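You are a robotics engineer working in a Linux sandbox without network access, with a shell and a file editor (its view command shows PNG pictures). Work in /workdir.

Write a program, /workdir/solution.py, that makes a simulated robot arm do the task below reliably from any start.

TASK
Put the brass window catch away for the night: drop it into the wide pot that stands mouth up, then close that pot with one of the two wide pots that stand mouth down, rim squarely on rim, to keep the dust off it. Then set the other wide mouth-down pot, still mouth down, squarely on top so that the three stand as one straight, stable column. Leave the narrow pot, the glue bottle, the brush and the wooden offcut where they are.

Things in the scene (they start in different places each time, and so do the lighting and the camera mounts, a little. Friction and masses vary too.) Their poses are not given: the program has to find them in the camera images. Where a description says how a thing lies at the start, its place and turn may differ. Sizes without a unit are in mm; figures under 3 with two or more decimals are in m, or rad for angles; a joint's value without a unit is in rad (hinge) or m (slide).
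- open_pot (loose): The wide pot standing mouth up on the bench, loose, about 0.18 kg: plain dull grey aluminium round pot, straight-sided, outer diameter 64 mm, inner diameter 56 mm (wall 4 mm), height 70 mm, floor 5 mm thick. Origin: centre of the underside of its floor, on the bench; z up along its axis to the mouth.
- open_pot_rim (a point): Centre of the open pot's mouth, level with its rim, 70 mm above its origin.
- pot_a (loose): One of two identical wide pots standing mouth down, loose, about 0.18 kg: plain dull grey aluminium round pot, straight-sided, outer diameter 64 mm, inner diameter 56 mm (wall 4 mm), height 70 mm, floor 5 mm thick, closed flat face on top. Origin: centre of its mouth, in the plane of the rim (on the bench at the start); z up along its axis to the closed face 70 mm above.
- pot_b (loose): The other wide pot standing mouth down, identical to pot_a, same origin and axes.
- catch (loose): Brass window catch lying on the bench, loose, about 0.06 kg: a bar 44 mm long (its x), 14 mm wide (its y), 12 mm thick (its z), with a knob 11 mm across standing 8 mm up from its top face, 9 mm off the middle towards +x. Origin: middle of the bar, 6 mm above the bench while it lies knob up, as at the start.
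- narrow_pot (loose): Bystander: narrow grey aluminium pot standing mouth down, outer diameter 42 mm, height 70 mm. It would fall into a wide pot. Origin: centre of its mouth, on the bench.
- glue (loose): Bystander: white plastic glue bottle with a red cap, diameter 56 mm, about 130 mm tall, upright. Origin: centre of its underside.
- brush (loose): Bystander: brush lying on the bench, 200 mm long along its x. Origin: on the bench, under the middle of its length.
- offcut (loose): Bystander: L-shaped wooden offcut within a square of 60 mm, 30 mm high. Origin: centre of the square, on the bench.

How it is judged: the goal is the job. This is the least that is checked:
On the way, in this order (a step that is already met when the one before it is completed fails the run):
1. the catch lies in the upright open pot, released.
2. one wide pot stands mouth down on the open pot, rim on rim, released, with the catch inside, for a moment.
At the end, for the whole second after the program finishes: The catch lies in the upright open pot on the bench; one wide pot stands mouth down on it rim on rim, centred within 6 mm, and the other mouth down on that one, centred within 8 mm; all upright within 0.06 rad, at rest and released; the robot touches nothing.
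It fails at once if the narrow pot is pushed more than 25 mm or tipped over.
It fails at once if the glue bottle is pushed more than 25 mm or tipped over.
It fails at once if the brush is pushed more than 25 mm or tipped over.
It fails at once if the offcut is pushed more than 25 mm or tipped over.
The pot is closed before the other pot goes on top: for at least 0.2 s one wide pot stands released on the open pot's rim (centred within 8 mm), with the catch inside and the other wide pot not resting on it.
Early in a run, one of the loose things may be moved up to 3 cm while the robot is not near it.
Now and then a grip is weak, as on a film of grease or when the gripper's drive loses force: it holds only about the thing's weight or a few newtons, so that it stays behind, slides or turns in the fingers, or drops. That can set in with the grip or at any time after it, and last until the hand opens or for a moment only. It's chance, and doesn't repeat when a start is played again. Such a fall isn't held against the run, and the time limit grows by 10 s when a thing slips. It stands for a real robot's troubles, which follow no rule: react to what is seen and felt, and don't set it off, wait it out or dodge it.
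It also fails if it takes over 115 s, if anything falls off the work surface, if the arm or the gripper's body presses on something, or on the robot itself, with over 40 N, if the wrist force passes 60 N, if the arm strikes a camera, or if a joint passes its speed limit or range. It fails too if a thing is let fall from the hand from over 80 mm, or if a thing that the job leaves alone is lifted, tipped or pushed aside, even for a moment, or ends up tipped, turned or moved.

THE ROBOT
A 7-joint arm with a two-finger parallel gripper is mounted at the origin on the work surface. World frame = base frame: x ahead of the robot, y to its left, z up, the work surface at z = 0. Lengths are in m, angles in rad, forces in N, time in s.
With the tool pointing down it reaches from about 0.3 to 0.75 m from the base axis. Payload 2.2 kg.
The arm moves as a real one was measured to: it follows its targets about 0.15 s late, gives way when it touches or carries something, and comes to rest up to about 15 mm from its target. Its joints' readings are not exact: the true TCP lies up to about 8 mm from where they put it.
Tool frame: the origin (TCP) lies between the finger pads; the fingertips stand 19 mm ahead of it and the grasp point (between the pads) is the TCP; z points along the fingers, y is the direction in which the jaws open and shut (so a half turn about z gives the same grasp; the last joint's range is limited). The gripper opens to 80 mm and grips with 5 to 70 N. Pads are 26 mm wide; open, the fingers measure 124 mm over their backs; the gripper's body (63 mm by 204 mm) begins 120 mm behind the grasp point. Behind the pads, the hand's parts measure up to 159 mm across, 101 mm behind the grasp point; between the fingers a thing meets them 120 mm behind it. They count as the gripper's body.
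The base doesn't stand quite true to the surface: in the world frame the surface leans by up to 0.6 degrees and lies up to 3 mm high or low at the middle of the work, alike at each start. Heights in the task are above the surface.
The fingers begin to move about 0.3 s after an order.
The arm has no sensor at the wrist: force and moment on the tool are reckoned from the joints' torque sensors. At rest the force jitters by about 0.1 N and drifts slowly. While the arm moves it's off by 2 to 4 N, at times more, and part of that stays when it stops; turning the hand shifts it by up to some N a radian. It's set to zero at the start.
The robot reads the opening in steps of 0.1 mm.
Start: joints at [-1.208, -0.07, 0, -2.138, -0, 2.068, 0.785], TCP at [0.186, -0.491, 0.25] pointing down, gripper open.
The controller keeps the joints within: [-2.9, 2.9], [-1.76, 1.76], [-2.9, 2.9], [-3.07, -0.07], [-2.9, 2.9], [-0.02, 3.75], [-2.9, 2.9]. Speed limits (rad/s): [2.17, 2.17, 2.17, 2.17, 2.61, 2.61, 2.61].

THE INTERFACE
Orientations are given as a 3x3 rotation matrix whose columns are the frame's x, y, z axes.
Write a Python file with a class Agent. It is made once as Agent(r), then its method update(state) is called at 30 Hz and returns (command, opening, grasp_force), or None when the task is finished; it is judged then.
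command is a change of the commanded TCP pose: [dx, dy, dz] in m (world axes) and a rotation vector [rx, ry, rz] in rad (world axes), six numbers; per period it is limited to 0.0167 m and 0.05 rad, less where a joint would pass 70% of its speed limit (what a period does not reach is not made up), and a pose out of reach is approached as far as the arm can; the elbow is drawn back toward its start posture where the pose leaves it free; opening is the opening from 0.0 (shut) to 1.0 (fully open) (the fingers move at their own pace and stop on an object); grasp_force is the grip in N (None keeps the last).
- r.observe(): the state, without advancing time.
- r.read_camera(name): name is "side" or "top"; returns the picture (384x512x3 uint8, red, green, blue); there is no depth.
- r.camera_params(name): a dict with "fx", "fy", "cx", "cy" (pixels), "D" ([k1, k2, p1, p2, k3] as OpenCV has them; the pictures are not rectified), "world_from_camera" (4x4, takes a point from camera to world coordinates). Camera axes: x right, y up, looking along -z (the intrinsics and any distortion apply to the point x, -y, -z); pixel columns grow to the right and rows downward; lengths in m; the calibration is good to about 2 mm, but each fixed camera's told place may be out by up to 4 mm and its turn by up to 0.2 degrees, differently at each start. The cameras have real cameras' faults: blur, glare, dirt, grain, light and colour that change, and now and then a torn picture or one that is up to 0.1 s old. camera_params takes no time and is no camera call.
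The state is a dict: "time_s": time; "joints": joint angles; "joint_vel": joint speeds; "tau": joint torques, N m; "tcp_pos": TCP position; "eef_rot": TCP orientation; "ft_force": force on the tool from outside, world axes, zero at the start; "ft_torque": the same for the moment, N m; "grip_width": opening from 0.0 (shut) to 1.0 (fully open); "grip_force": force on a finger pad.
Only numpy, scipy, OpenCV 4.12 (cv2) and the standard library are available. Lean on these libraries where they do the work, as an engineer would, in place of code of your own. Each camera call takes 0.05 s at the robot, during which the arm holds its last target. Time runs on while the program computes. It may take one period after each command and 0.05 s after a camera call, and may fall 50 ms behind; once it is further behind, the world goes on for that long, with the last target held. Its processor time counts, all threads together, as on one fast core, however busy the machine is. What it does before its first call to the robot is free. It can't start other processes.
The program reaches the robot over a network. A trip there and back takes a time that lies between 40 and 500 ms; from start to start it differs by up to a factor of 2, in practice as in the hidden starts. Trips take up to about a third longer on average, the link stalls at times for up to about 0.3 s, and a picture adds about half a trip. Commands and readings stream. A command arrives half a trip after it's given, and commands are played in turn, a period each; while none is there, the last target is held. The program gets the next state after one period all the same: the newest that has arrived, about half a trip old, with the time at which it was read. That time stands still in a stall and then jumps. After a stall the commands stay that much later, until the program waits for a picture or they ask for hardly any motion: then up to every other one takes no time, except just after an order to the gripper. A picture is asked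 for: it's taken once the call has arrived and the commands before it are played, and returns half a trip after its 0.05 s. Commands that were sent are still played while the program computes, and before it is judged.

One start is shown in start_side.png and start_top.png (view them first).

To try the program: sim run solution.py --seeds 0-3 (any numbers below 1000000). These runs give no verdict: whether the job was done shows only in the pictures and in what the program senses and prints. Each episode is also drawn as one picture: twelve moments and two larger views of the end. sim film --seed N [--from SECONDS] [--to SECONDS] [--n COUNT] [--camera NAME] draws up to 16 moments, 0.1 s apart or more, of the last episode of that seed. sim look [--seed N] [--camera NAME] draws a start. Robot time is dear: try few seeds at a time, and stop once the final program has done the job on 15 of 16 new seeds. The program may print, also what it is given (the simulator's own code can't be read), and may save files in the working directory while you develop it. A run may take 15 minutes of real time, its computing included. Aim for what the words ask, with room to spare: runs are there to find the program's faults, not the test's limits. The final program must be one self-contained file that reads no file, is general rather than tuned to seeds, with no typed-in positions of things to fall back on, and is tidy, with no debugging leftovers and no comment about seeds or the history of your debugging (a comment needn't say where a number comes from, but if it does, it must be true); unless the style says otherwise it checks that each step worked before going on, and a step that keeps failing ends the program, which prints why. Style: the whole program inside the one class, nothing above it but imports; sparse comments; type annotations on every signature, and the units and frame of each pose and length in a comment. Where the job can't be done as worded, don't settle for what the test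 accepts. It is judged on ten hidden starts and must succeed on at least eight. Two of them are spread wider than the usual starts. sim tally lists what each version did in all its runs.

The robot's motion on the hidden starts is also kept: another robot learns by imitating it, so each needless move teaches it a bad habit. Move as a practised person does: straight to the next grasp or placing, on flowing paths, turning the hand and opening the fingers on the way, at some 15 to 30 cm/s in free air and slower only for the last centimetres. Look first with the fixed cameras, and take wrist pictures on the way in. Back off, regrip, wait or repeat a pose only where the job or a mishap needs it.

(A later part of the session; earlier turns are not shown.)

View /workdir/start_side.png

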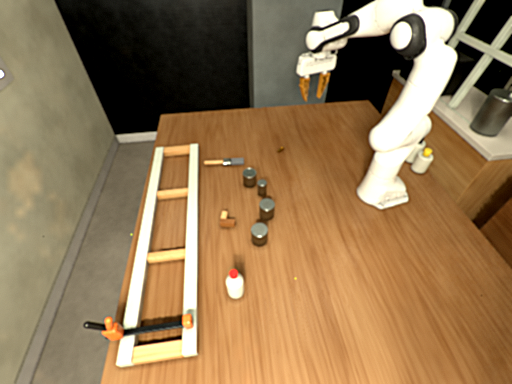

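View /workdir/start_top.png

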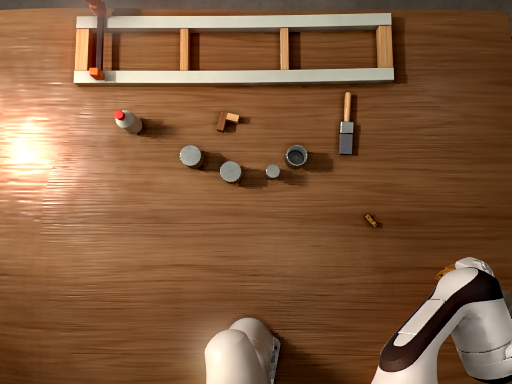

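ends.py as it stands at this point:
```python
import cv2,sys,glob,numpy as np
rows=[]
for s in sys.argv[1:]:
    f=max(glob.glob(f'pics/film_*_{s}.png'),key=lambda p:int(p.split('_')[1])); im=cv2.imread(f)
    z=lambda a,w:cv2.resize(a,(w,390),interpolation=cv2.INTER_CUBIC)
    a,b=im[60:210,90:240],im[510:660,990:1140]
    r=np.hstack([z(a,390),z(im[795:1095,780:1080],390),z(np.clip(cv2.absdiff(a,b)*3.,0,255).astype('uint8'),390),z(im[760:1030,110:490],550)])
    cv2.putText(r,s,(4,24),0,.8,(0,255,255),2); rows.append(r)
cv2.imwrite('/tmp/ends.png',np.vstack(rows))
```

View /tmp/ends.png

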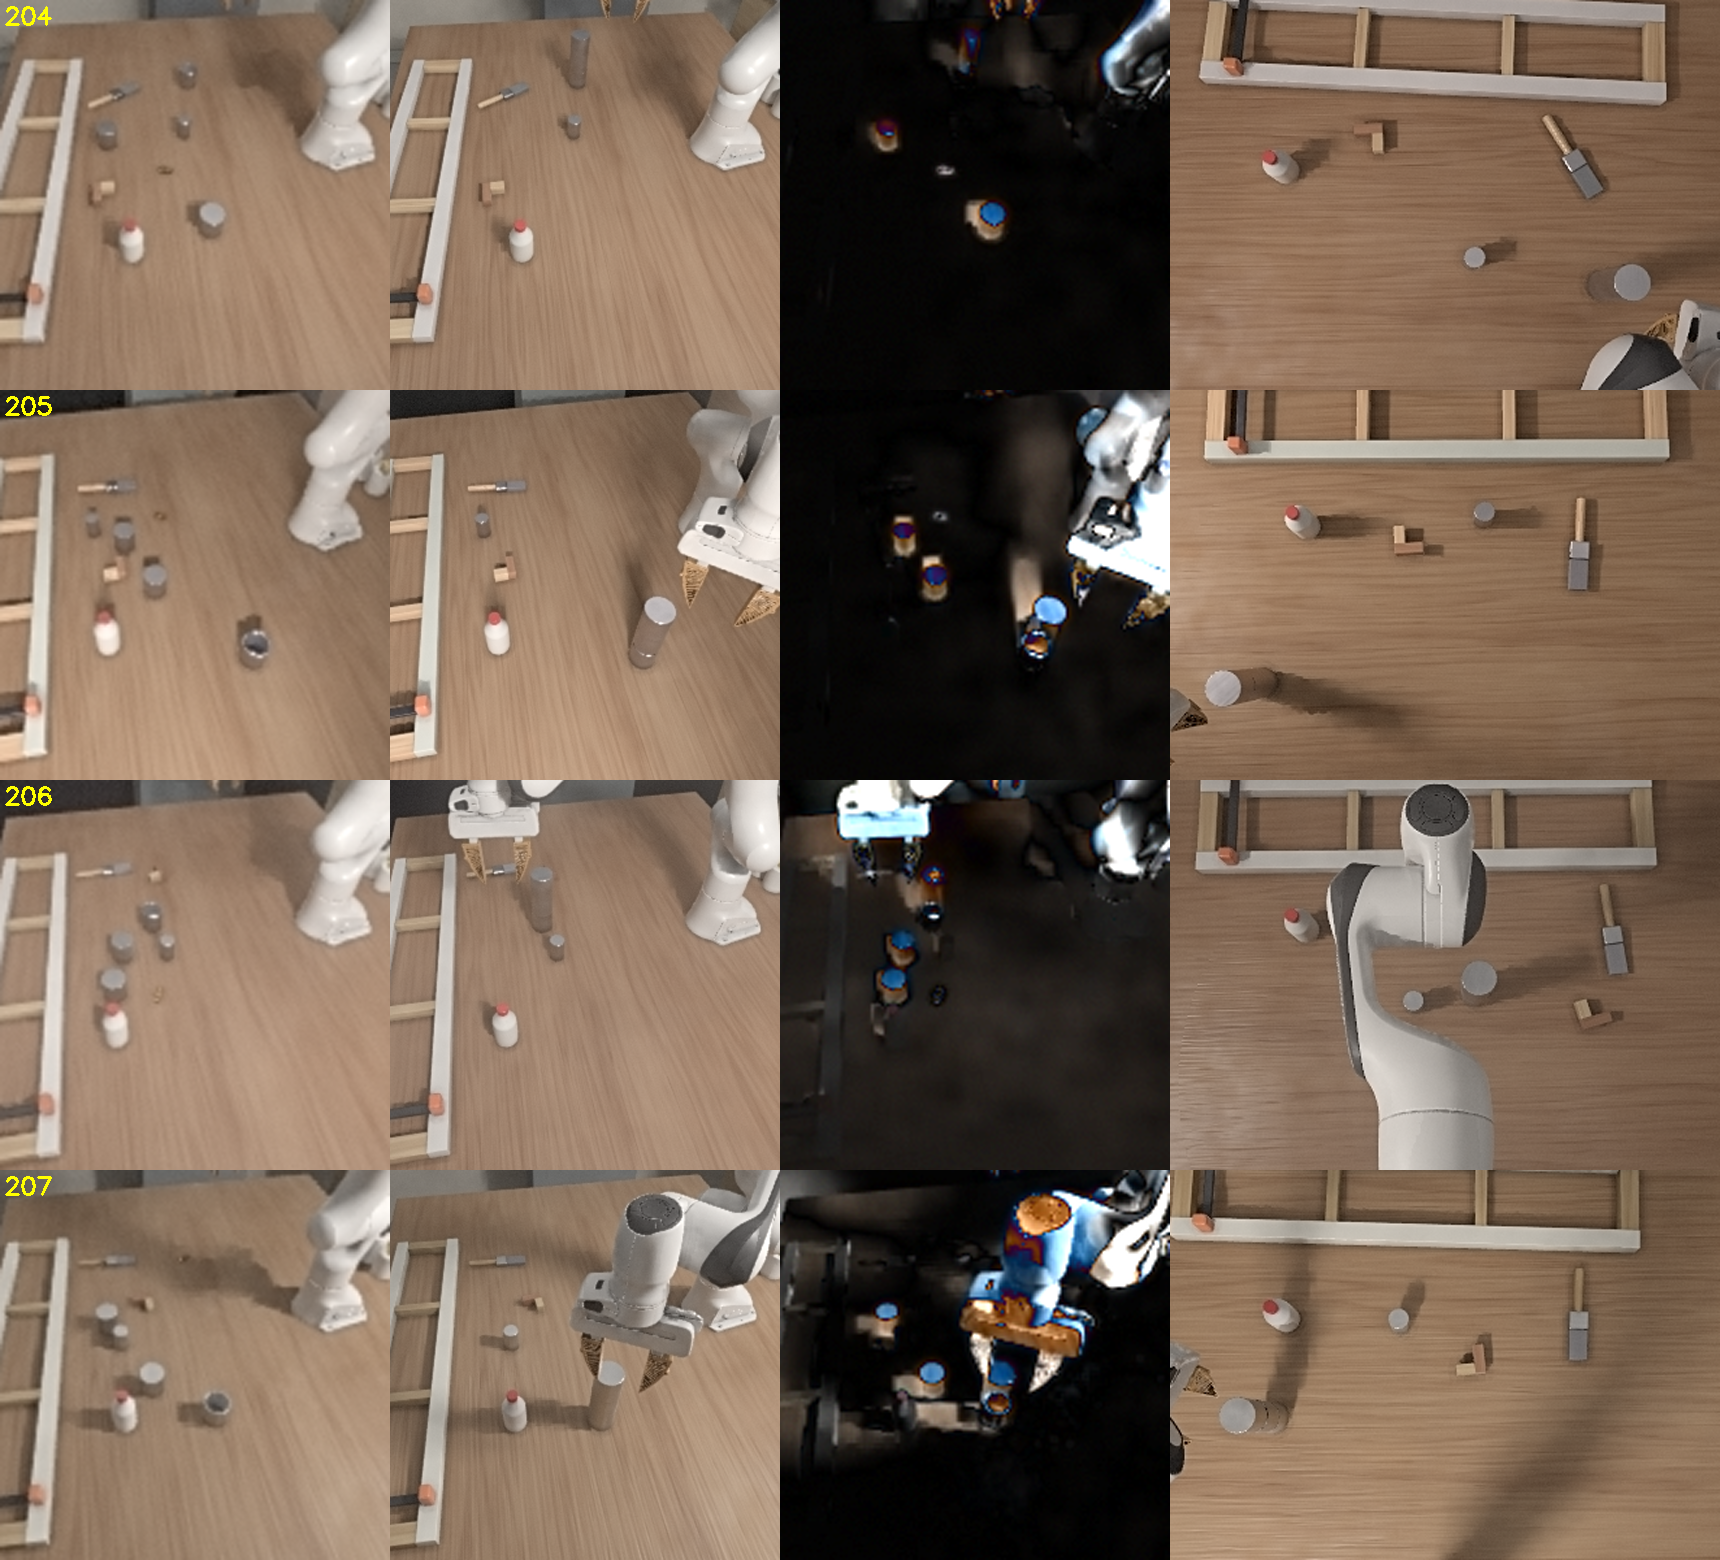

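```bash
cd /workdir && sim run solution.py --seeds 208-211 | tee -a data/final2.log; python3 ends.py 208 209 210 211
```

View /tmp/ends.png

```text
seed 208: ran (29.82 s, 0.34 s of it while the program computed)
  peaks (forces smoothed over 0.04 s; joint_speed as a share of its limit): {'wrist_N': 10.54, 'joint_speed': 0.56}
  printed:
    Done: the catch is shut in and the column stands.
seed 209: ran (27.33 s, 0.34 s of it while the program computed)
  peaks (forces smoothed over 0.04 s; joint_speed as a share of its limit): {'wrist_N': 8.58, 'joint_speed': 0.57}
  printed:
    Done: the catch is shut in and the column stands.
seed 210: ran (32.79 s, 0.38 s of it while the program computed)
  peaks (forces smoothed over 0.04 s; joint_speed as a share of its limit): {'wrist_N': 10.1, 'joint_speed': 0.39}
  printed:
    Recovering: the catch met the pot's rim
    Done: the catch is shut in and the column stands.
seed 211: ran (28.28 s, 0.39 s of it while the program computed)
  peaks (forces smoothed over 0.04 s; joint_speed as a share of its limit): {'wrist_N': 10.31, 'joint_speed': 0.56}
  printed:
    Done: the catch is shut in and the column stands.
seed 208 drawn, picture: /workdir/pics/film_54_208.png
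seed 209 drawn, picture: /workdir/pics/film_54_209.png
seed 210 drawn, picture: /workdir/pics/film_54_210.png
seed 211 drawn, picture: /workdir/pics/film_54_211.png
4 run
```

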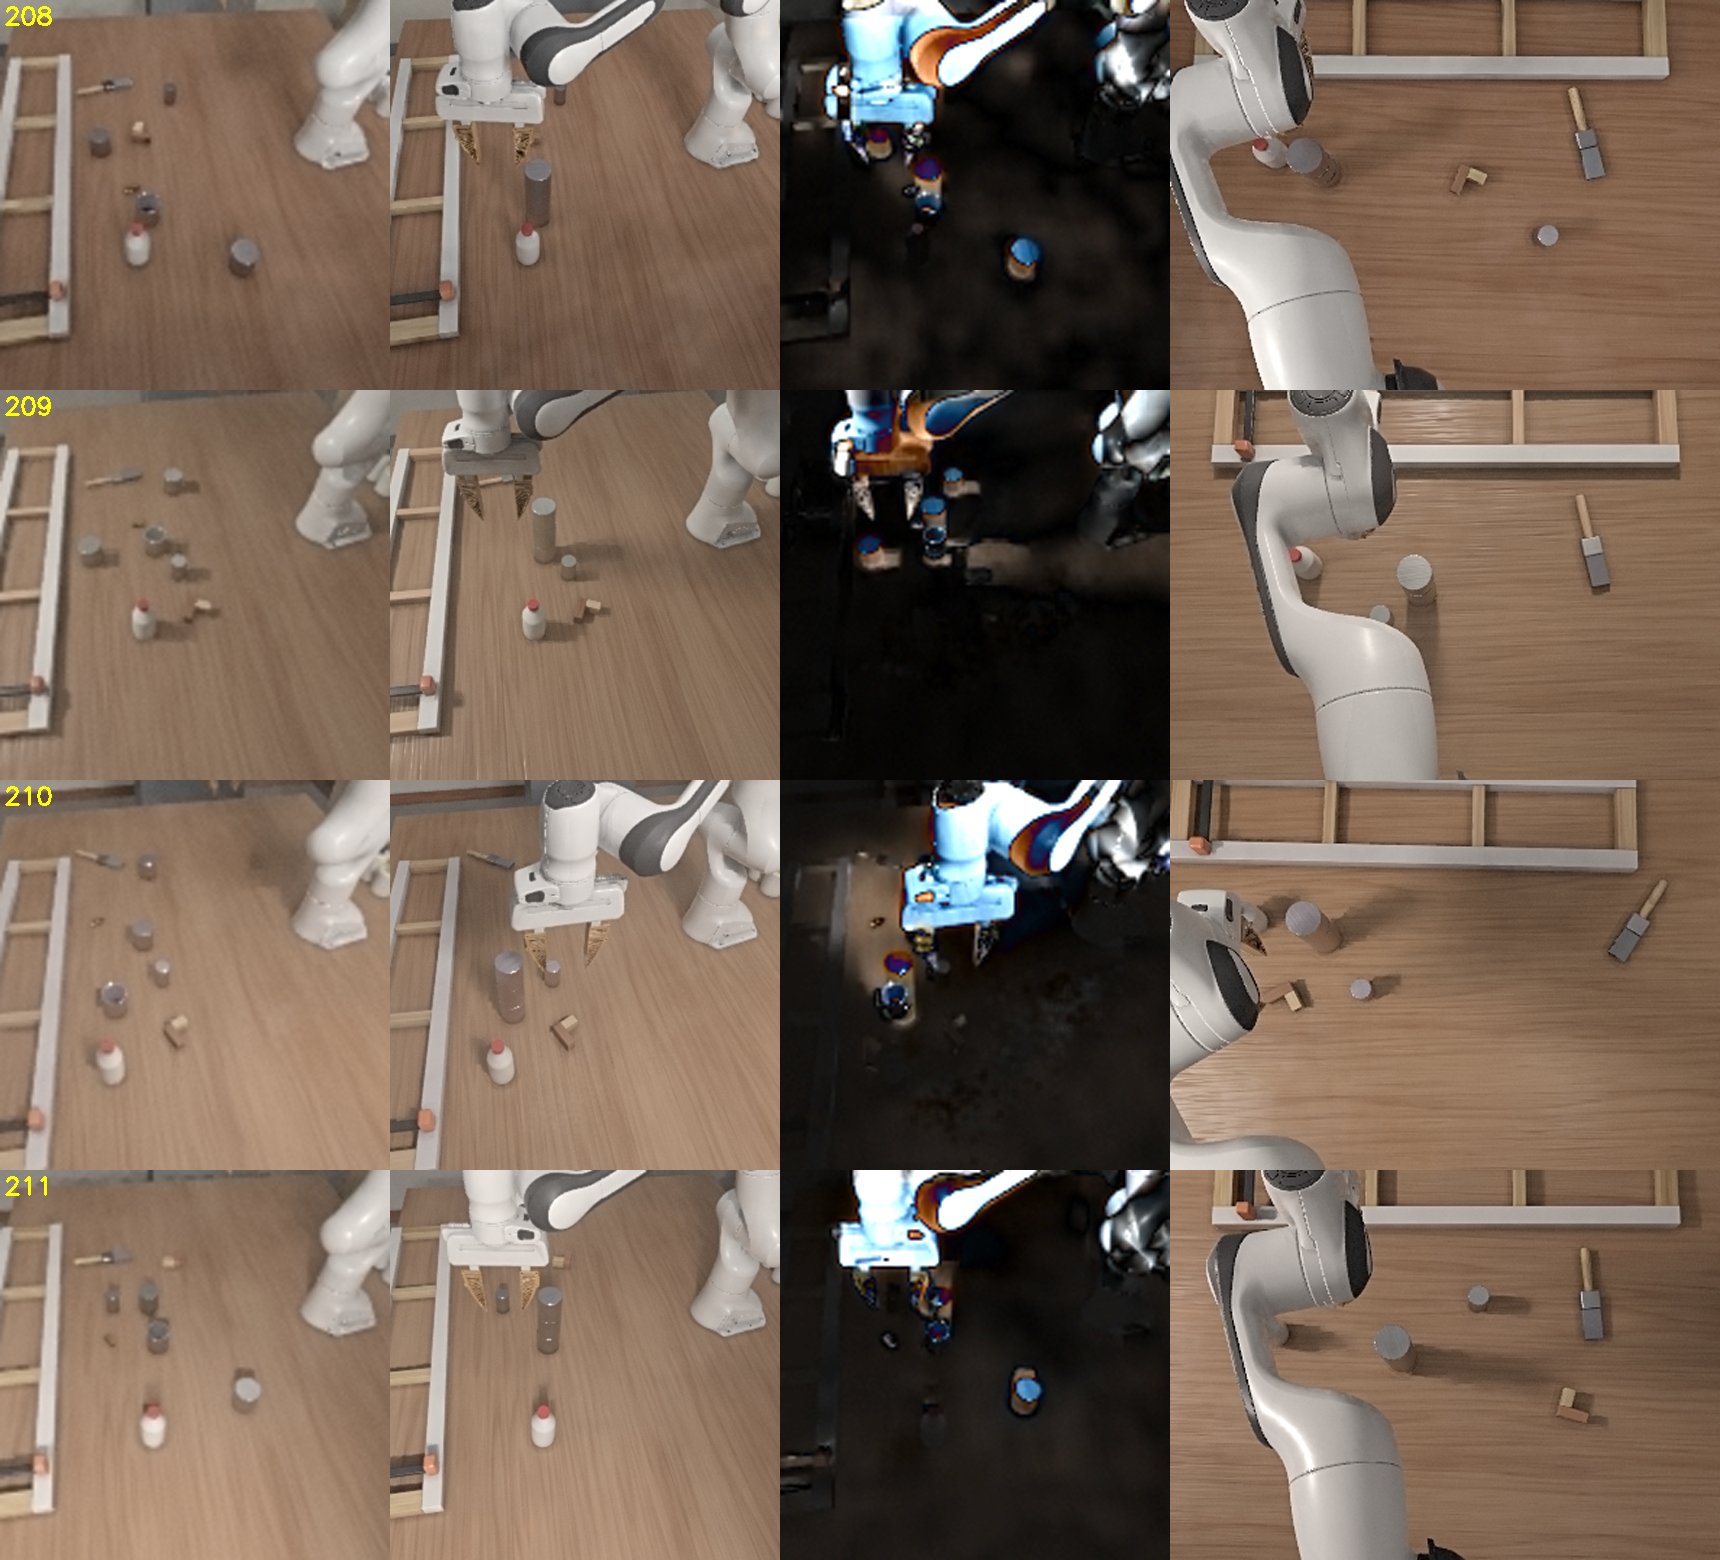

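```bash
cd /workdir && f=$(sim film --seed 210 --from 1 --to 16 --n 16 --camera side | awk '{print $2}'); python3 - "$f" <<'E'
import cv2,sys,numpy as np
im=cv2.imread(sys.argv[1]); T=[]
for i in range(16):
    t=im[225*(i//4):225*(i//4+1),300*(i%4):300*(i%4+1)]
    c=cv2.resize(t[90:180,90:180],(360,360),interpolation=cv2.INTER_CUBIC); c[:24,:140]=cv2.resize(t[:12,:70],(140,24))
    cv2.drawMarker(c,(176,206),(0,255,0),0,8); T.append(c)
cv2.imwrite('/tmp/f.png',np.vstack([np.hstack(T[i:i+4]) for i in range(0,16,4)]))
E
```

View /tmp/f.png

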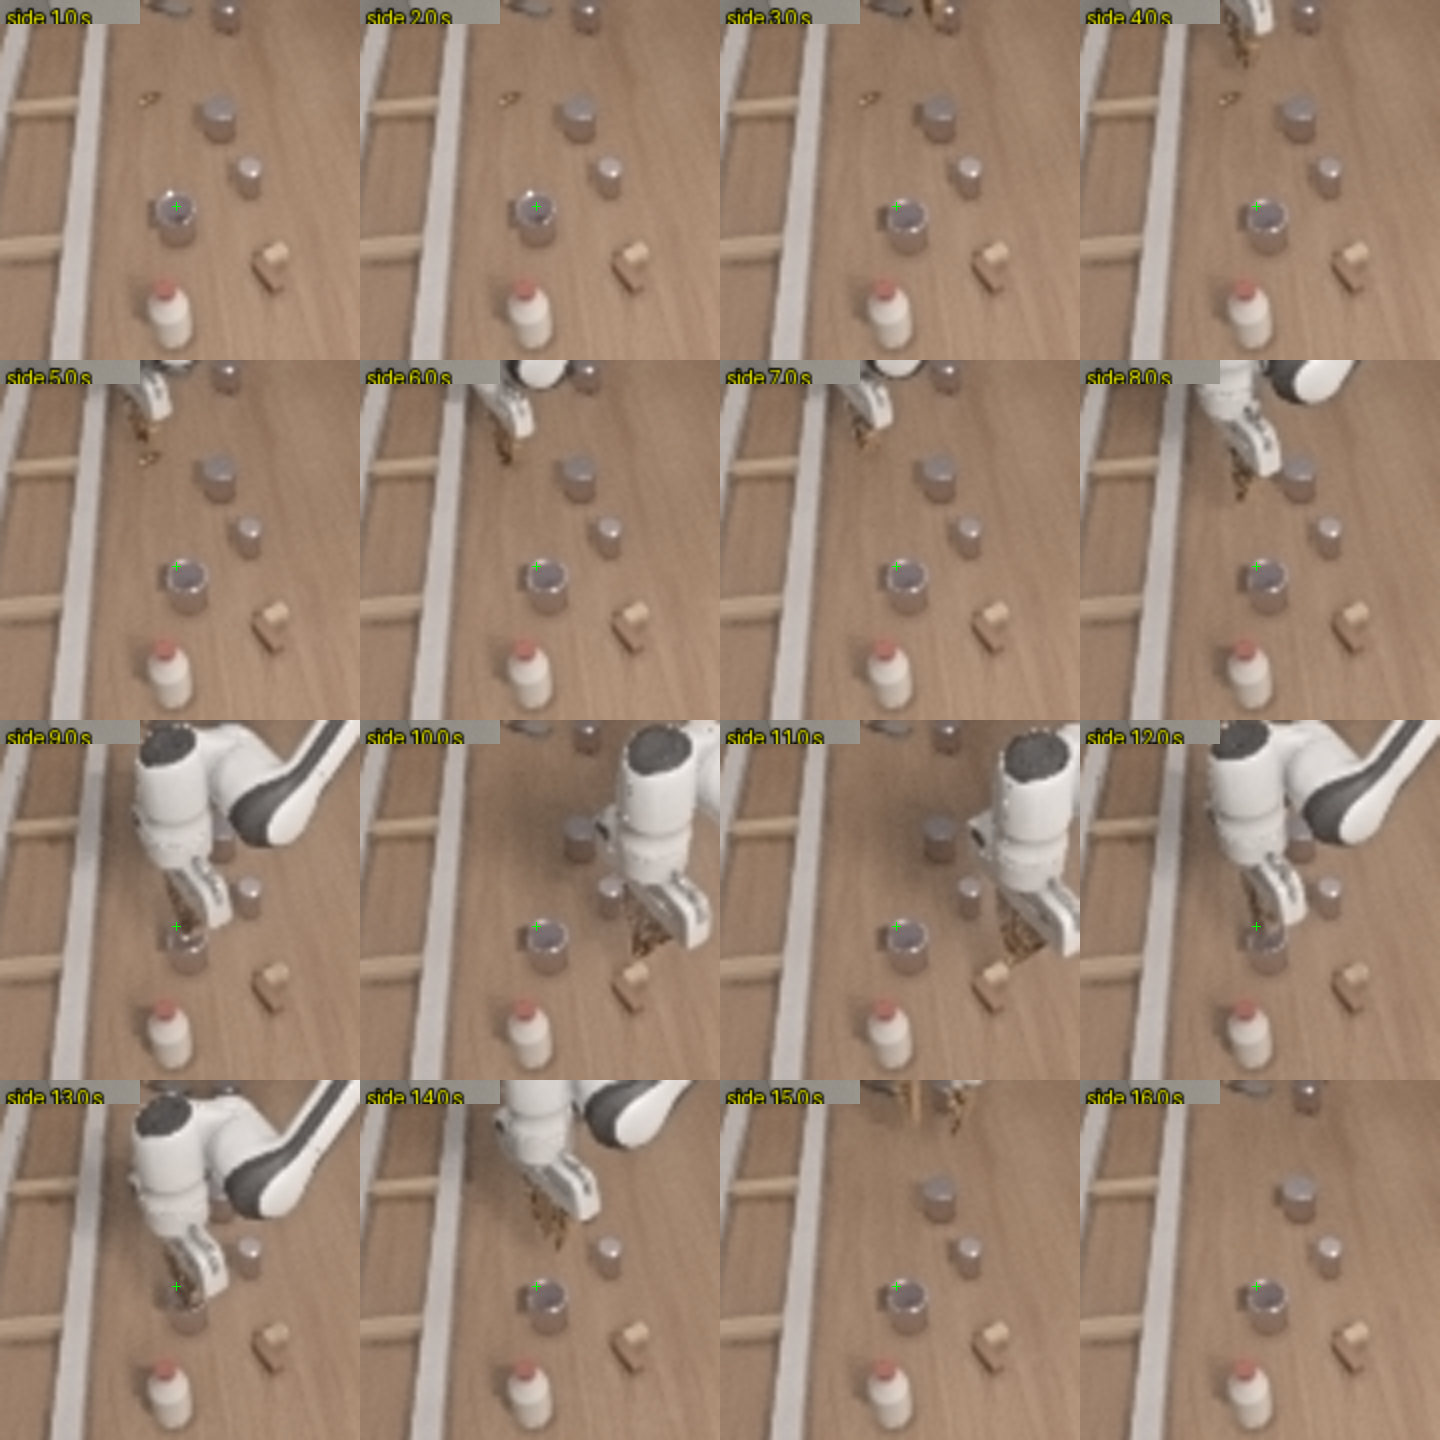

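```bash
cd /workdir && sim run solution.py --seeds 212-215 | tee -a data/final2.log; python3 ends.py 212 213 214 215
```

View /tmp/ends.png

```text
seed 212: ran (36.98 s, 0.53 s of it while the program computed)
  peaks (forces smoothed over 0.04 s; joint_speed as a share of its limit): {'wrist_N': 11.31, 'joint_speed': 0.52}
  printed:
    Recovering: catch slipped out of the fingers
    Done: the catch is shut in and the column stands.
seed 213: ran (30.25 s, 0.34 s of it while the program computed)
  peaks (forces smoothed over 0.04 s; joint_speed as a share of its limit): {'wrist_N': 11.19, 'joint_speed': 0.38}
  printed:
    Done: the catch is shut in and the column stands.
seed 214: ran (31.68 s, 0.31 s of it while the program computed)
  peaks (forces smoothed over 0.04 s; joint_speed as a share of its limit): {'wrist_N': 8.51, 'joint_speed': 0.36}
  printed:
    Done: the catch is shut in and the column stands.
seed 215: ran (34.24 s, 0.3 s of it while the program computed)
  peaks (forces smoothed over 0.04 s; joint_speed as a share of its limit): {'wrist_N': 11.6, 'joint_speed': 0.6}
  printed:
    Recovering: the catch met the pot's rim
    Done: the catch is shut in and the column stands.
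seed 212 drawn, picture: /workdir/pics/film_58_212.png
seed 213 drawn, picture: /workdir/pics/film_58_213.png
seed 214 drawn, picture: /workdir/pics/film_58_214.png
seed 215 drawn, picture: /workdir/pics/film_58_215.png
4 run
```

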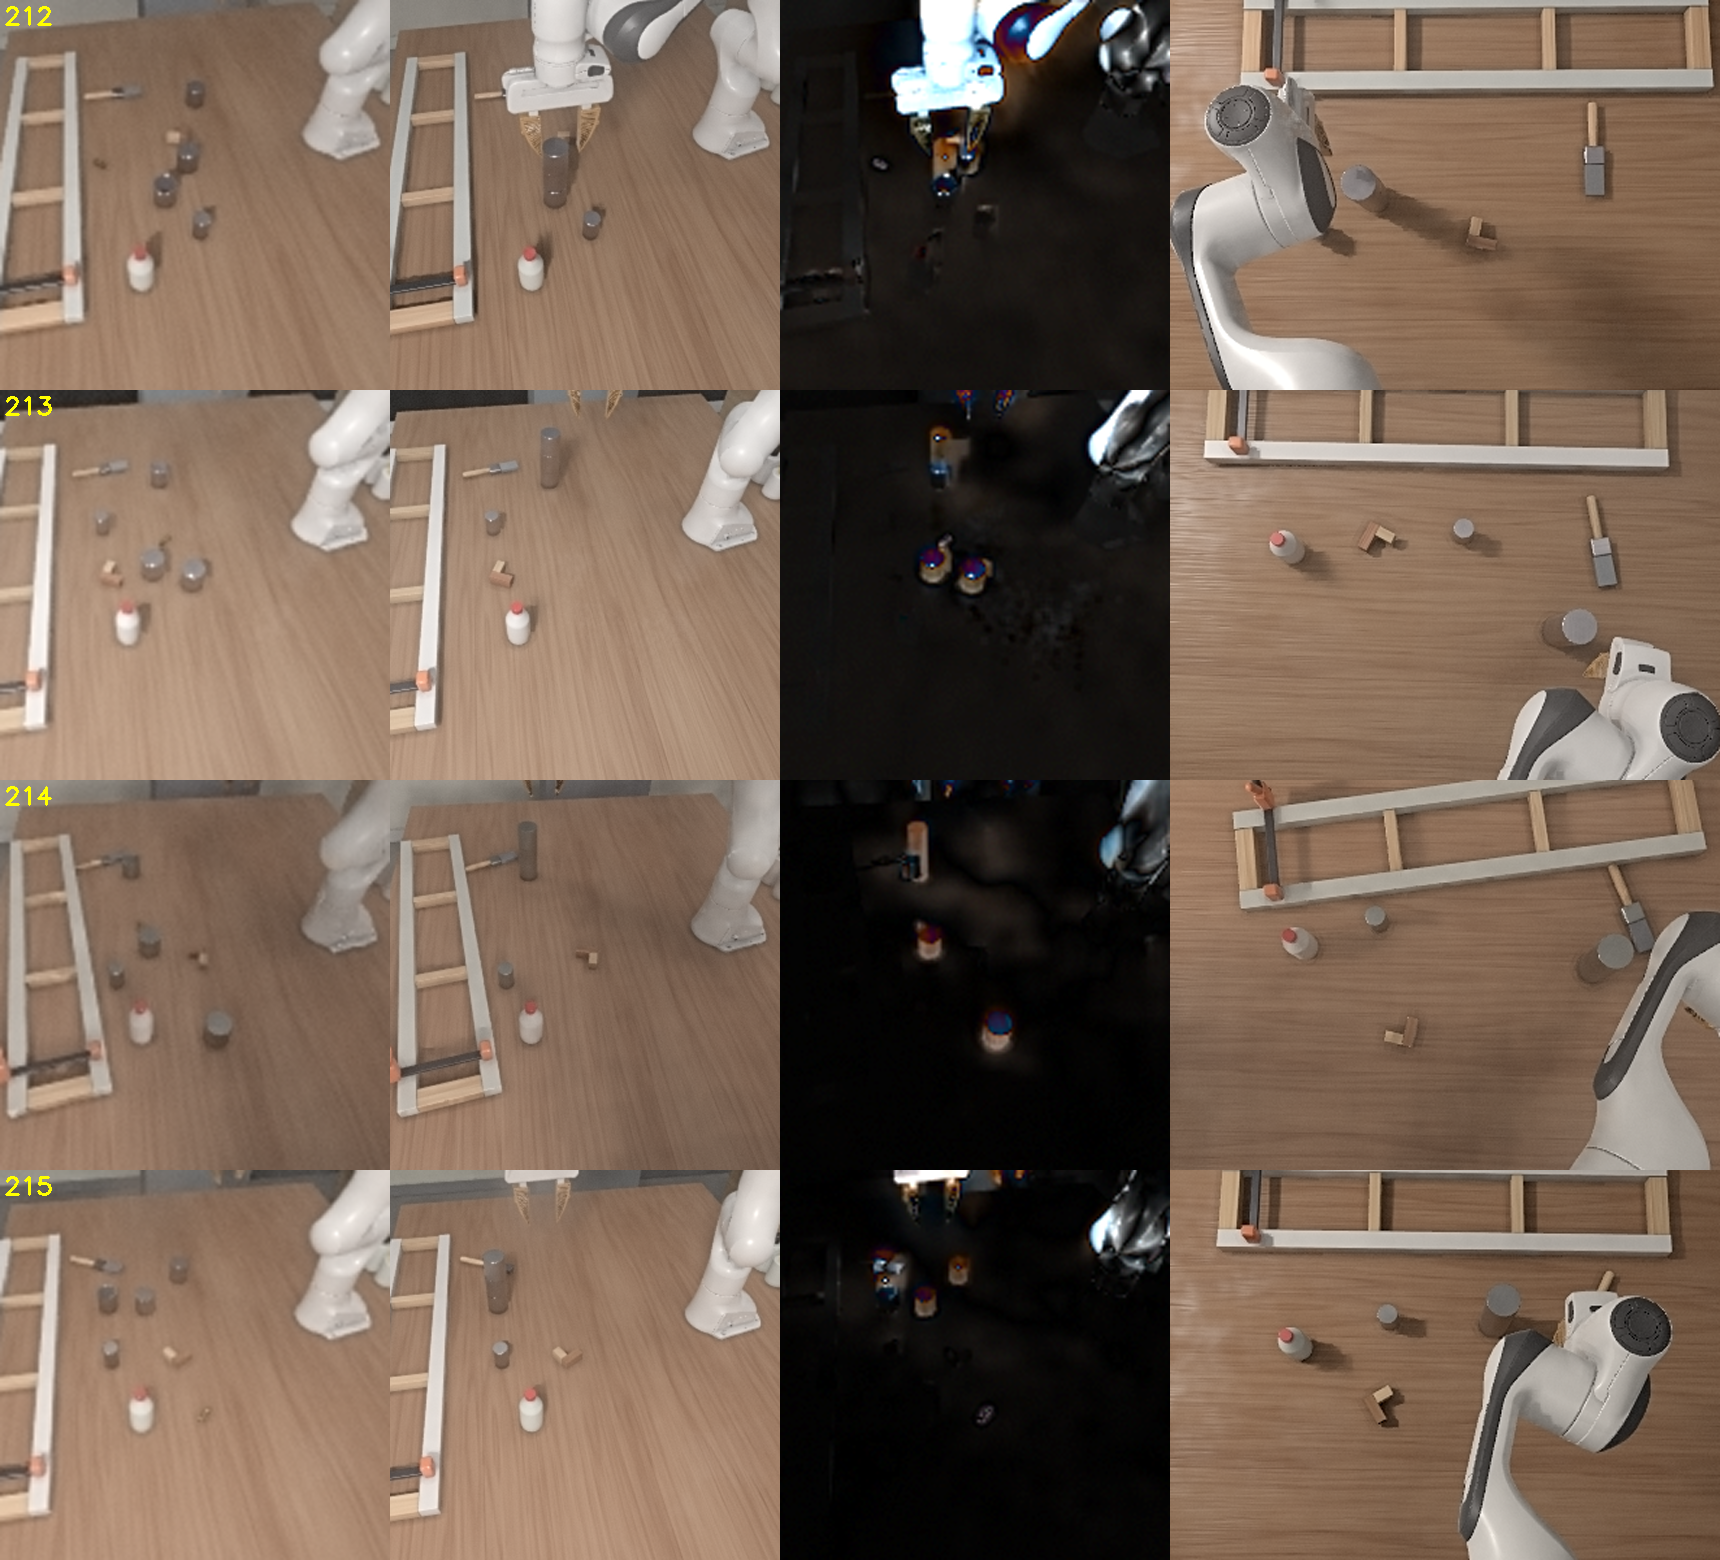

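```bash
cd /workdir && f=$(sim film --seed 215 --from 1 --to 16 --n 16 --camera side | awk '{print $2}'); python3 - "$f" <<'E'
import cv2,sys,numpy as np
im=cv2.imread(sys.argv[1]); T=[]
for i in range(16):
    t=im[225*(i//4):225*(i//4+1),300*(i%4):300*(i%4+1)]
    c=cv2.resize(t[75:165,100:190],(360,360),interpolation=cv2.INTER_CUBIC); c[:24,:140]=cv2.resize(t[:12,:70],(140,24))
    cv2.drawMarker(c,(125,130),(0,255,0),0,8); T.append(c)
cv2.imwrite('/tmp/f.png',np.vstack([np.hstack(T[i:i+4]) for i in range(0,16,4)]))
E
sim run solution.py --seeds 216-219 | tee -a data/final2.log; python3 ends.py 216 217 218 219
```

View /tmp/f.png

View /tmp/ends.png

```text
seed 216: ran (27.04 s, 0.26 s of it while the program computed)
  peaks (forces smoothed over 0.04 s; joint_speed as a share of its limit): {'wrist_N': 7.88, 'joint_speed': 0.45}
  printed:
    Done: the catch is shut in and the column stands.
seed 217: ran (31.41 s, 0.39 s of it while the program computed)
  peaks (forces smoothed over 0.04 s; joint_speed as a share of its limit): {'wrist_N': 9.4, 'joint_speed': 0.69}
  printed:
    Done: the catch is shut in and the column stands.
seed 218: ran (35.65 s, 0.43 s of it while the program computed)
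  peaks (forces smoothed over 0.04 s; joint_speed as a share of its limit): {'wrist_N': 12.29, 'joint_speed': 0.37}
  printed:
    Recovering: pot_b slipped out of the fingers
    Done: the catch is shut in and the column stands.
seed 219: ran (28.7 s, 0.29 s of it while the program computed)
  peaks (forces smoothed over 0.04 s; joint_speed as a share of its limit): {'wrist_N': 10.82, 'joint_speed': 0.58}
  printed:
    Done: the catch is shut in and the column stands.
seed 216 drawn, picture: /workdir/pics/film_62_216.png
seed 217 drawn, picture: /workdir/pics/film_62_217.png
seed 218 drawn, picture: /workdir/pics/film_62_218.png
seed 219 drawn, picture: /workdir/pics/film_62_219.png
4 run
```

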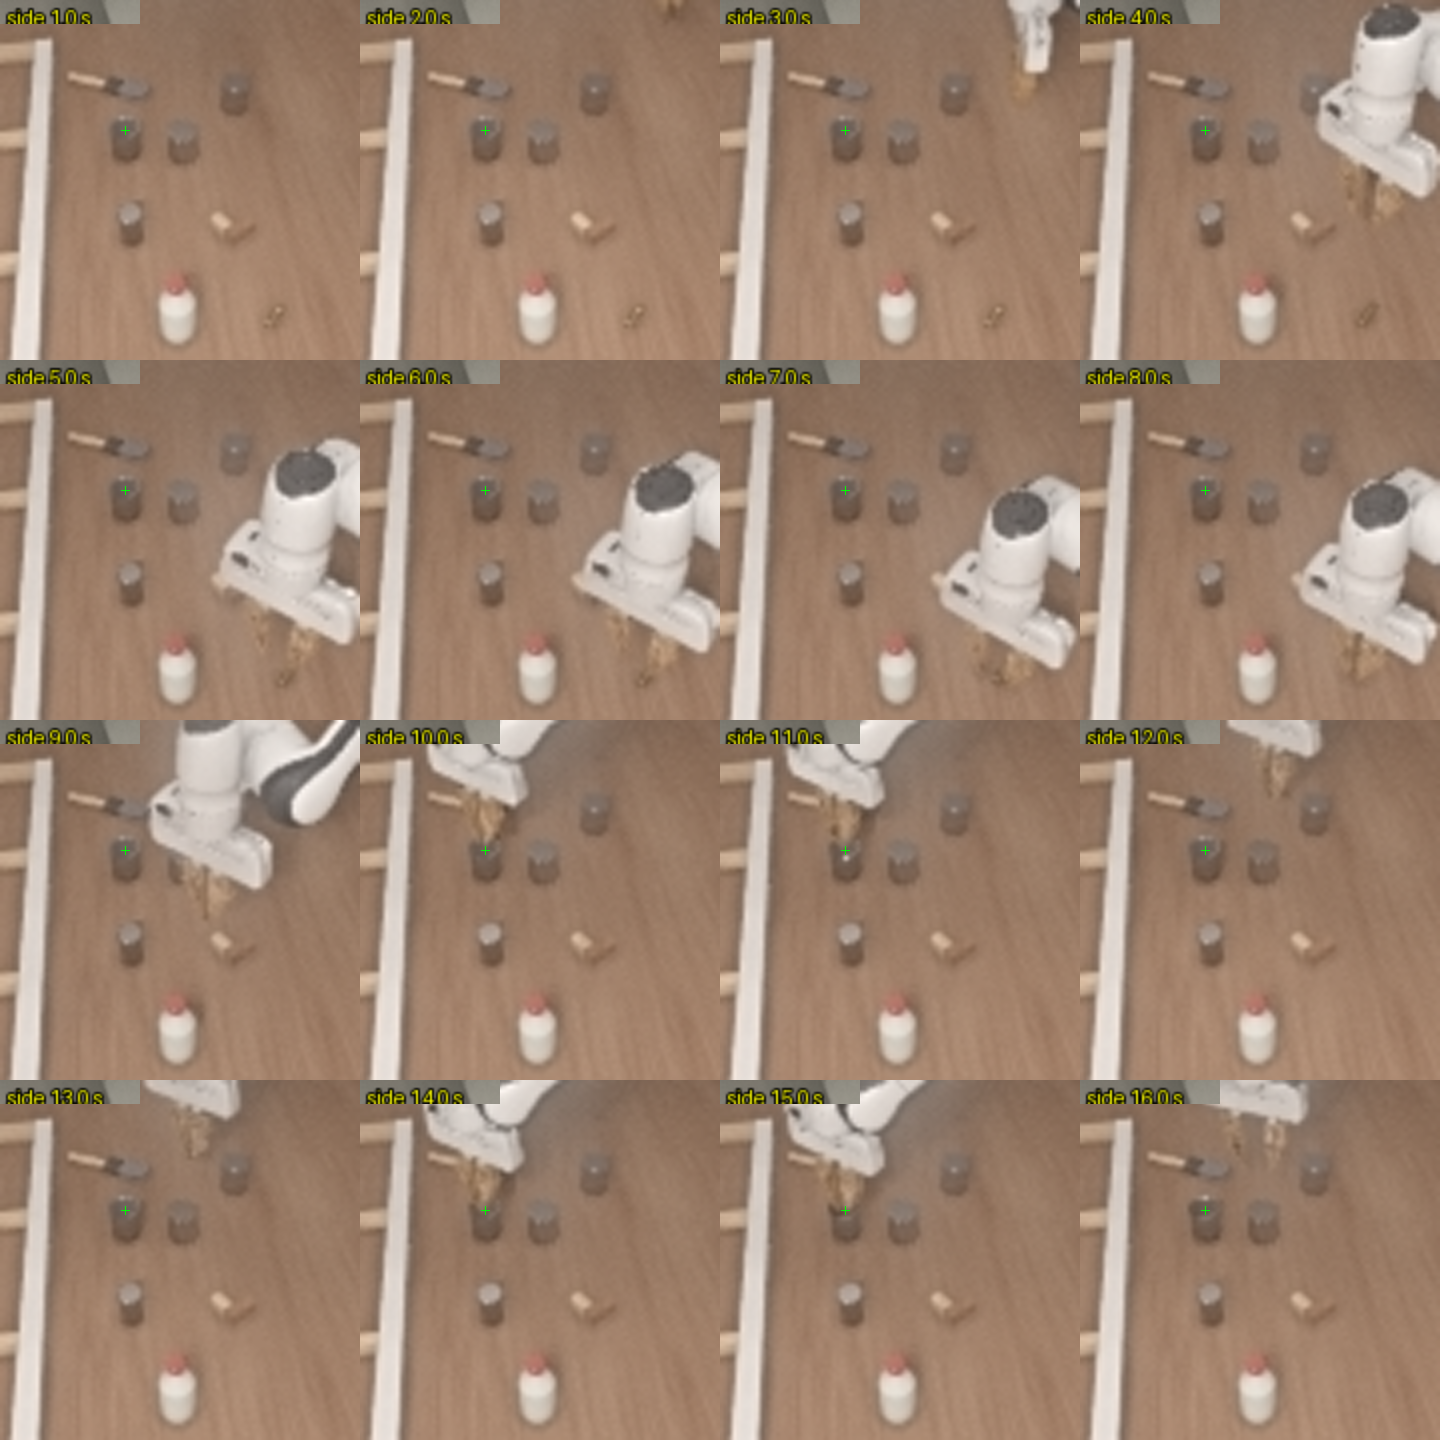

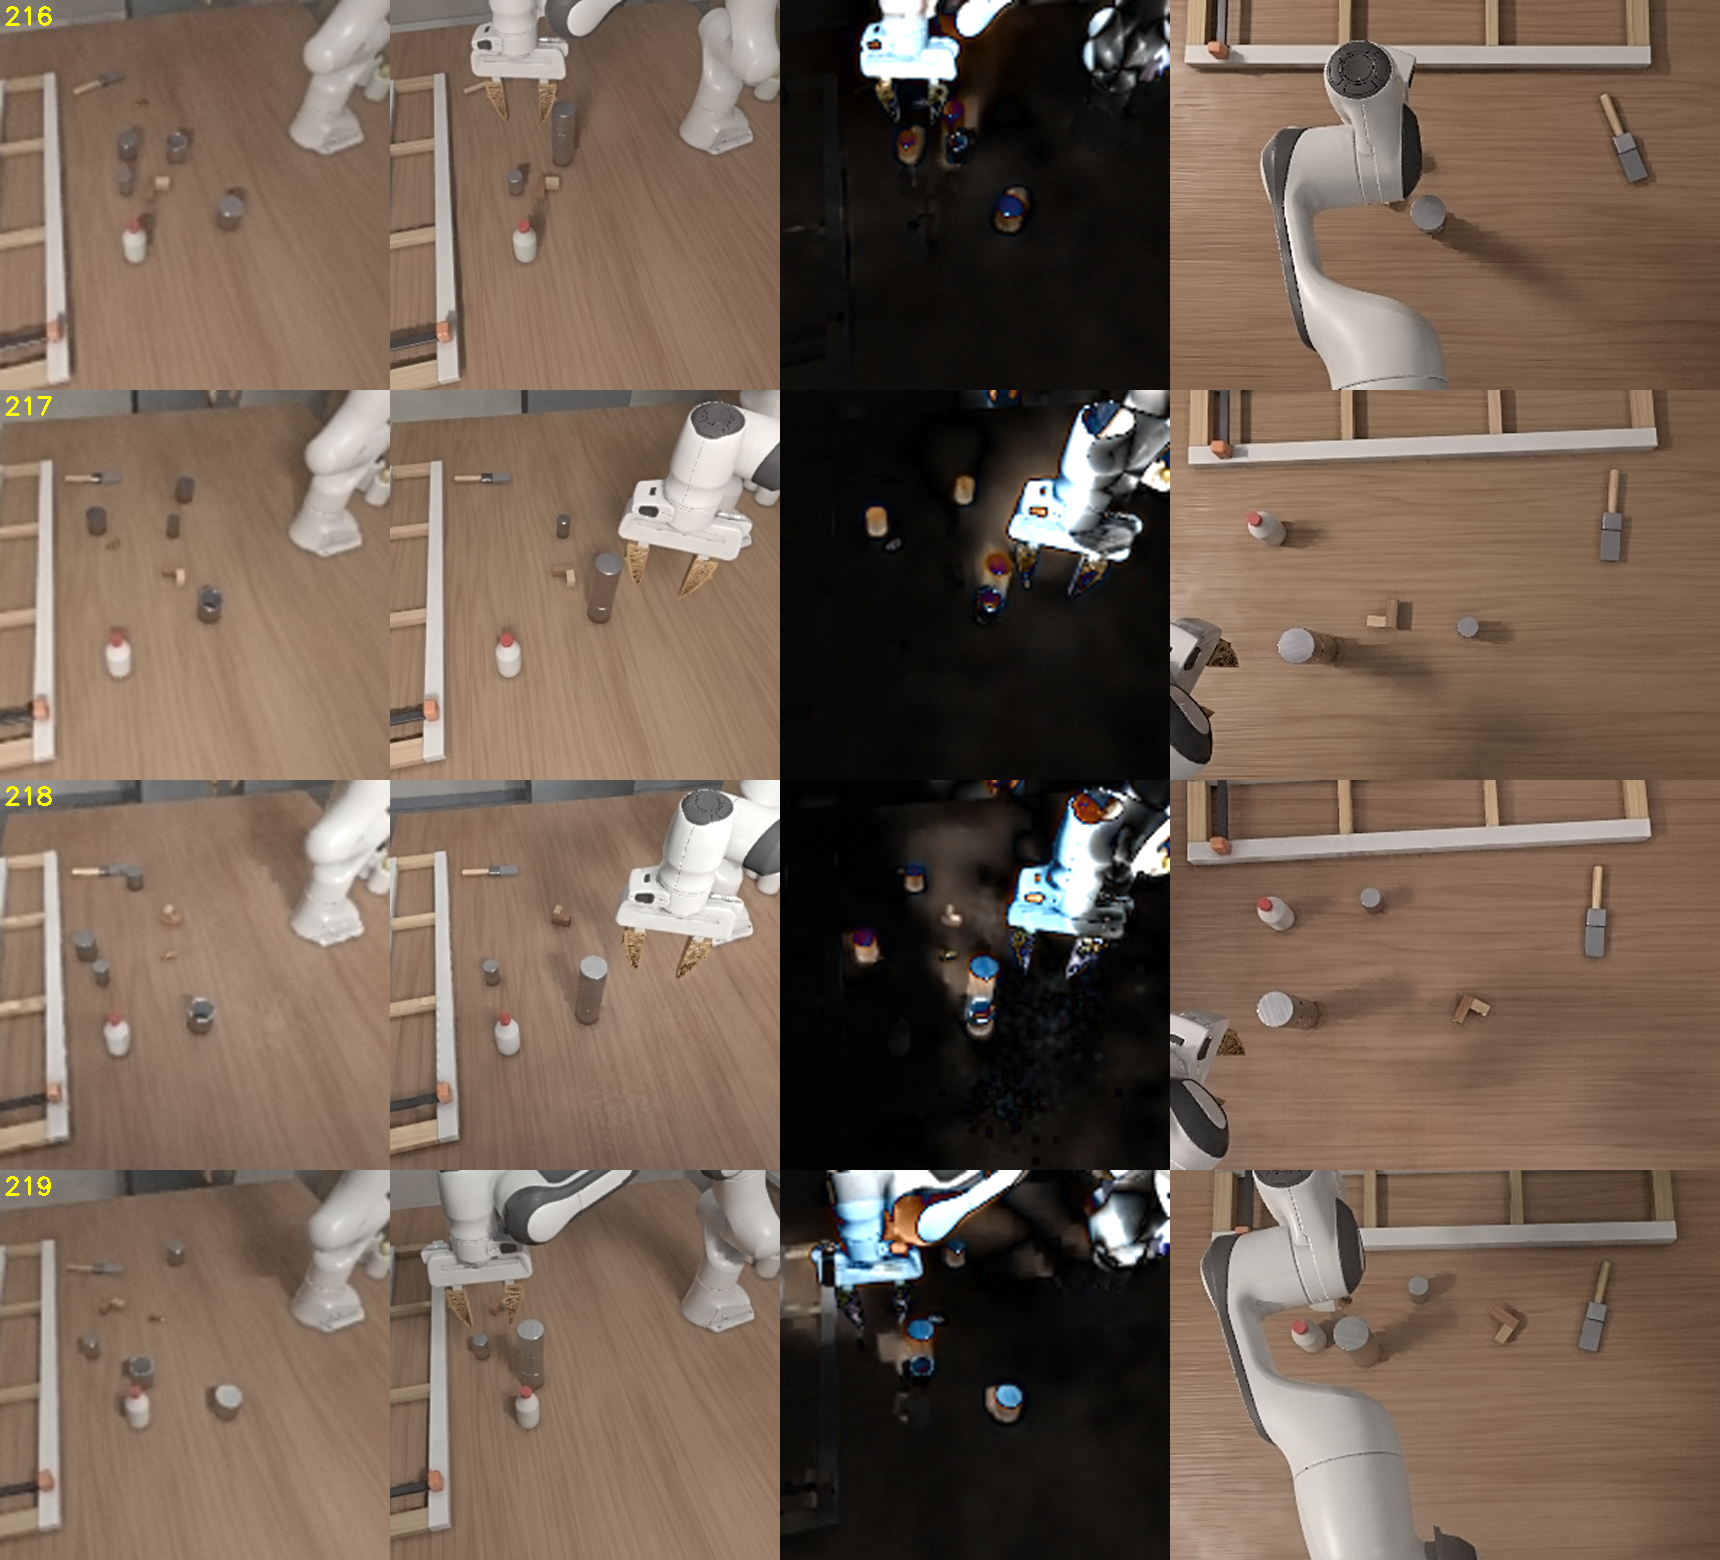

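```bash
cd /workdir && a=$(sim film --seed 215 --from 15.5 --to 19 --n 4 --camera top | awk '{print $2}'); b=$(sim film --seed 218 --from 0 --to 35 --n 16 --camera side | awk '{print $2}'); c=$(sim film --seed 212 --from 6 --to 13 --n 8 --camera side | awk '{print $2}'); python3 - $a $b $c <<'E'
import cv2,sys,numpy as np
T=[]
for f,n,(x,y,s) in zip(sys.argv[1:],(4,16,8),((150,75,50),(95,70,90),(105,80,70))):
    im=cv2.imread(f); print(im.shape)
    cols=2 if (n==4 and im.shape[0]>400) else 4 if im.shape[0]==225*((n+3)//4) else 3
    w=im.shape[1]//cols; h=w*3//4; k=w/300
    for i in range(n):
        t=im[h*(i//cols):h*(i//cols+1),w*(i%cols):w*(i%cols+1)]
        c=cv2.resize(t[int(y*k):int((y+s)*k),int(x*k):int((x+s)*k)],(270,270),interpolation=cv2.INTER_CUBIC); c[:14,:80]=t[:14,:80]; T.append(c)
cv2.imwrite('/tmp/f.png',np.vstack([np.hstack(T[i:i+7]) for i in range(0,28,7)]))
E
md5sum solution.py; sim tally
```

View /tmp/f.png

```text
(900, 1200, 3)
(900, 1200, 3)
(900, 1200, 3)
eb9c2f1db3605e4c40dd34b6627d0577  solution.py
versions 1-6: 23 runs
version 7, probe2.py: 6 runs, on seeds 37,65,74,76,78,87; peak wrist force 0 N, highest fall 0 mm, largest shift of a thing to be left alone 0 mm
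version 8, dev.py: 4 runs, on seeds 11,13,76,78; peak wrist force 28 N, highest fall 30 mm, largest shift of a thing to be left alone 0 mm
version 9, dev.py: 1 runs, on seeds 11; peak wrist force 9 N, highest fall 30 mm, largest shift of a thing to be left alone 0 mm
version 10, devf.py: 1 runs, on seeds 10; peak wrist force 10 N, highest fall 114 mm, largest shift of a thing to be left alone 20 mm
version 11, devf.py: 1 runs, on seeds 12; peak wrist force 21 N, highest fall 60 mm, largest shift of a thing to be left alone 0 mm
version 12, devf.py: 1 runs, on seeds 12; peak wrist force 10 N, highest fall 62 mm, largest shift of a thing to be left alone 0 mm
version 13, devf.py: 1 runs, on seeds 15; peak wrist force 12 N, highest fall 129 mm, largest shift of a thing to be left alone 0 mm
version 14, devf.py: 1 runs, on seeds 16; peak wrist force 8 N, highest fall 32 mm, largest shift of a thing to be left alone 0 mm
version 15, devf.py: 1 runs, on seeds 16; peak wrist force 10 N, highest fall 27 mm, largest shift of a thing to be left alone 0 mm
version 16, solution.py: 4 runs, on seeds 200-203; peak wrist force 15 N, highest fall 36 mm, largest shift of a thing to be left alone 0 mm
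version 17, devl.py: 2 runs, on seeds 200,203; peak wrist force 1 N, highest fall 0 mm, largest shift of a thing to be left alone 0 mm
version 18, solution.py as it stands: 16 runs, on seeds 204-219; peak wrist force 12 N, highest fall 38 mm, largest shift of a thing to be left alone 0 mm
```

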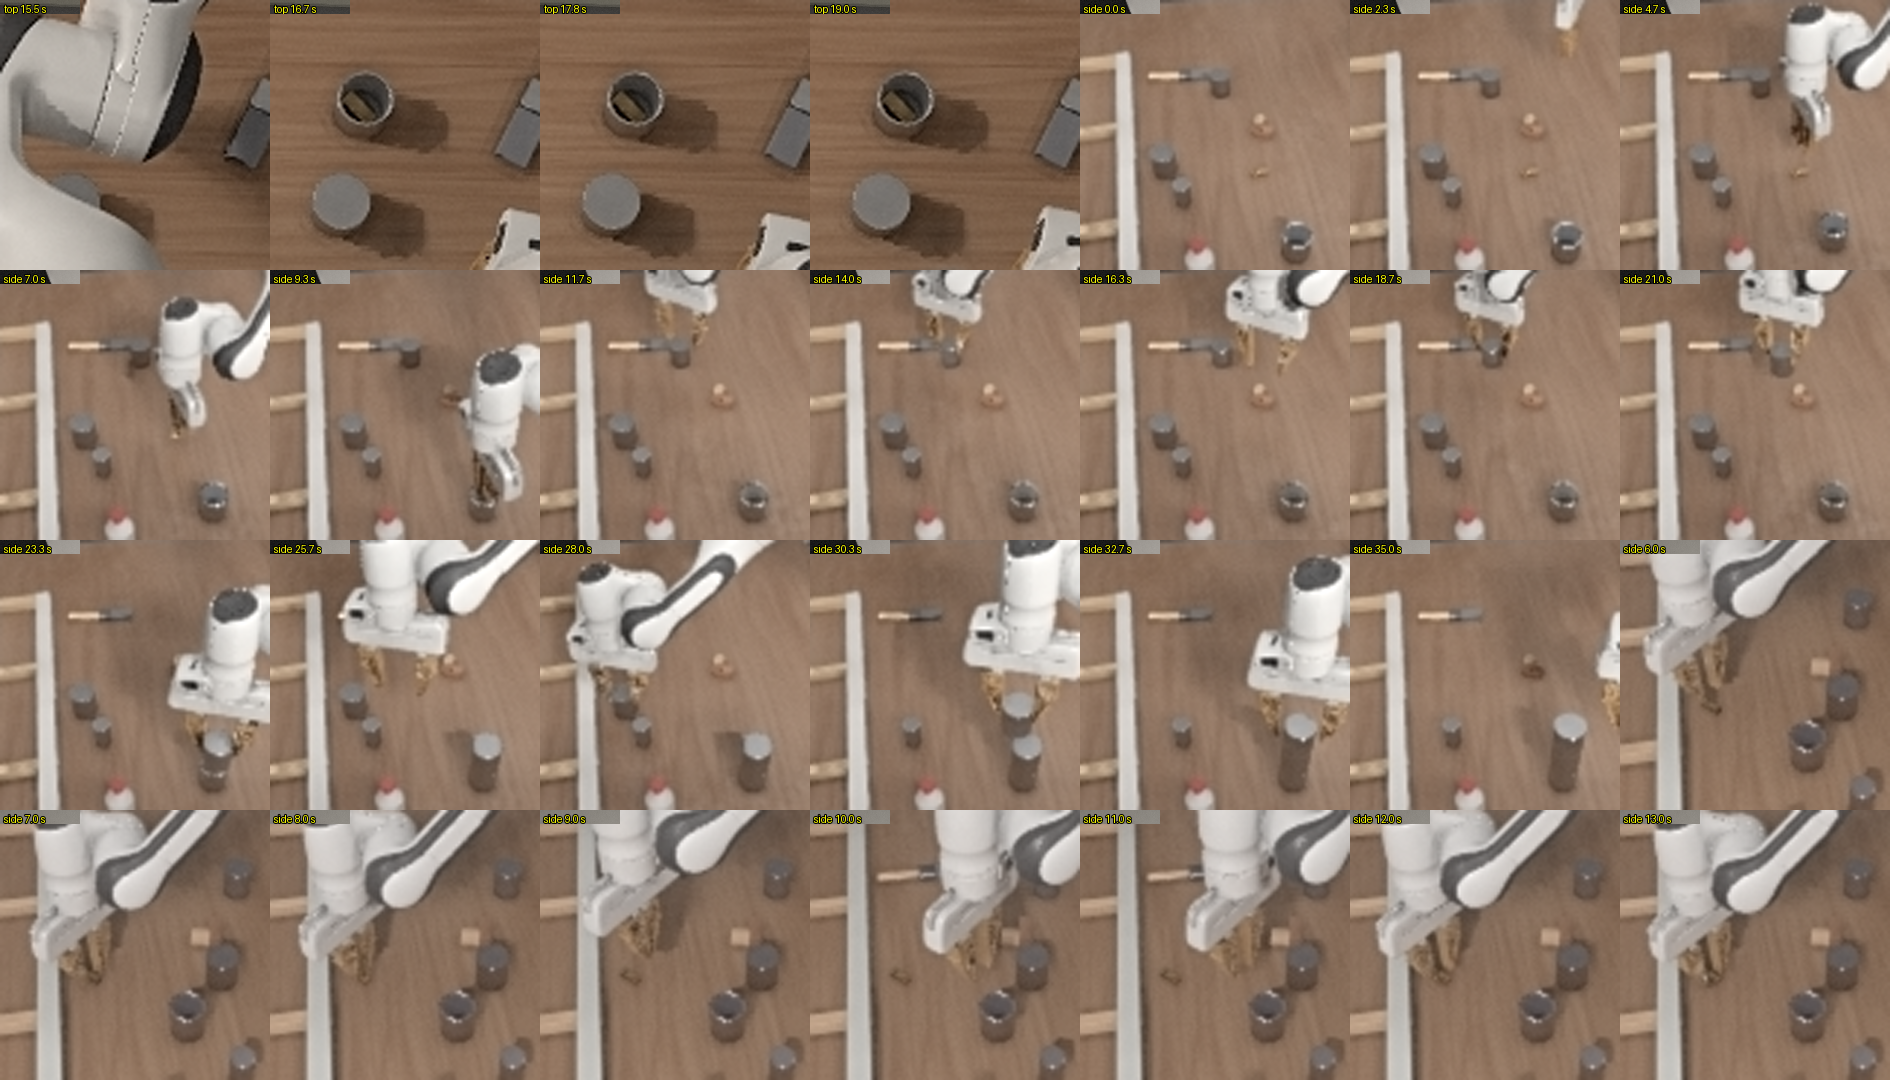

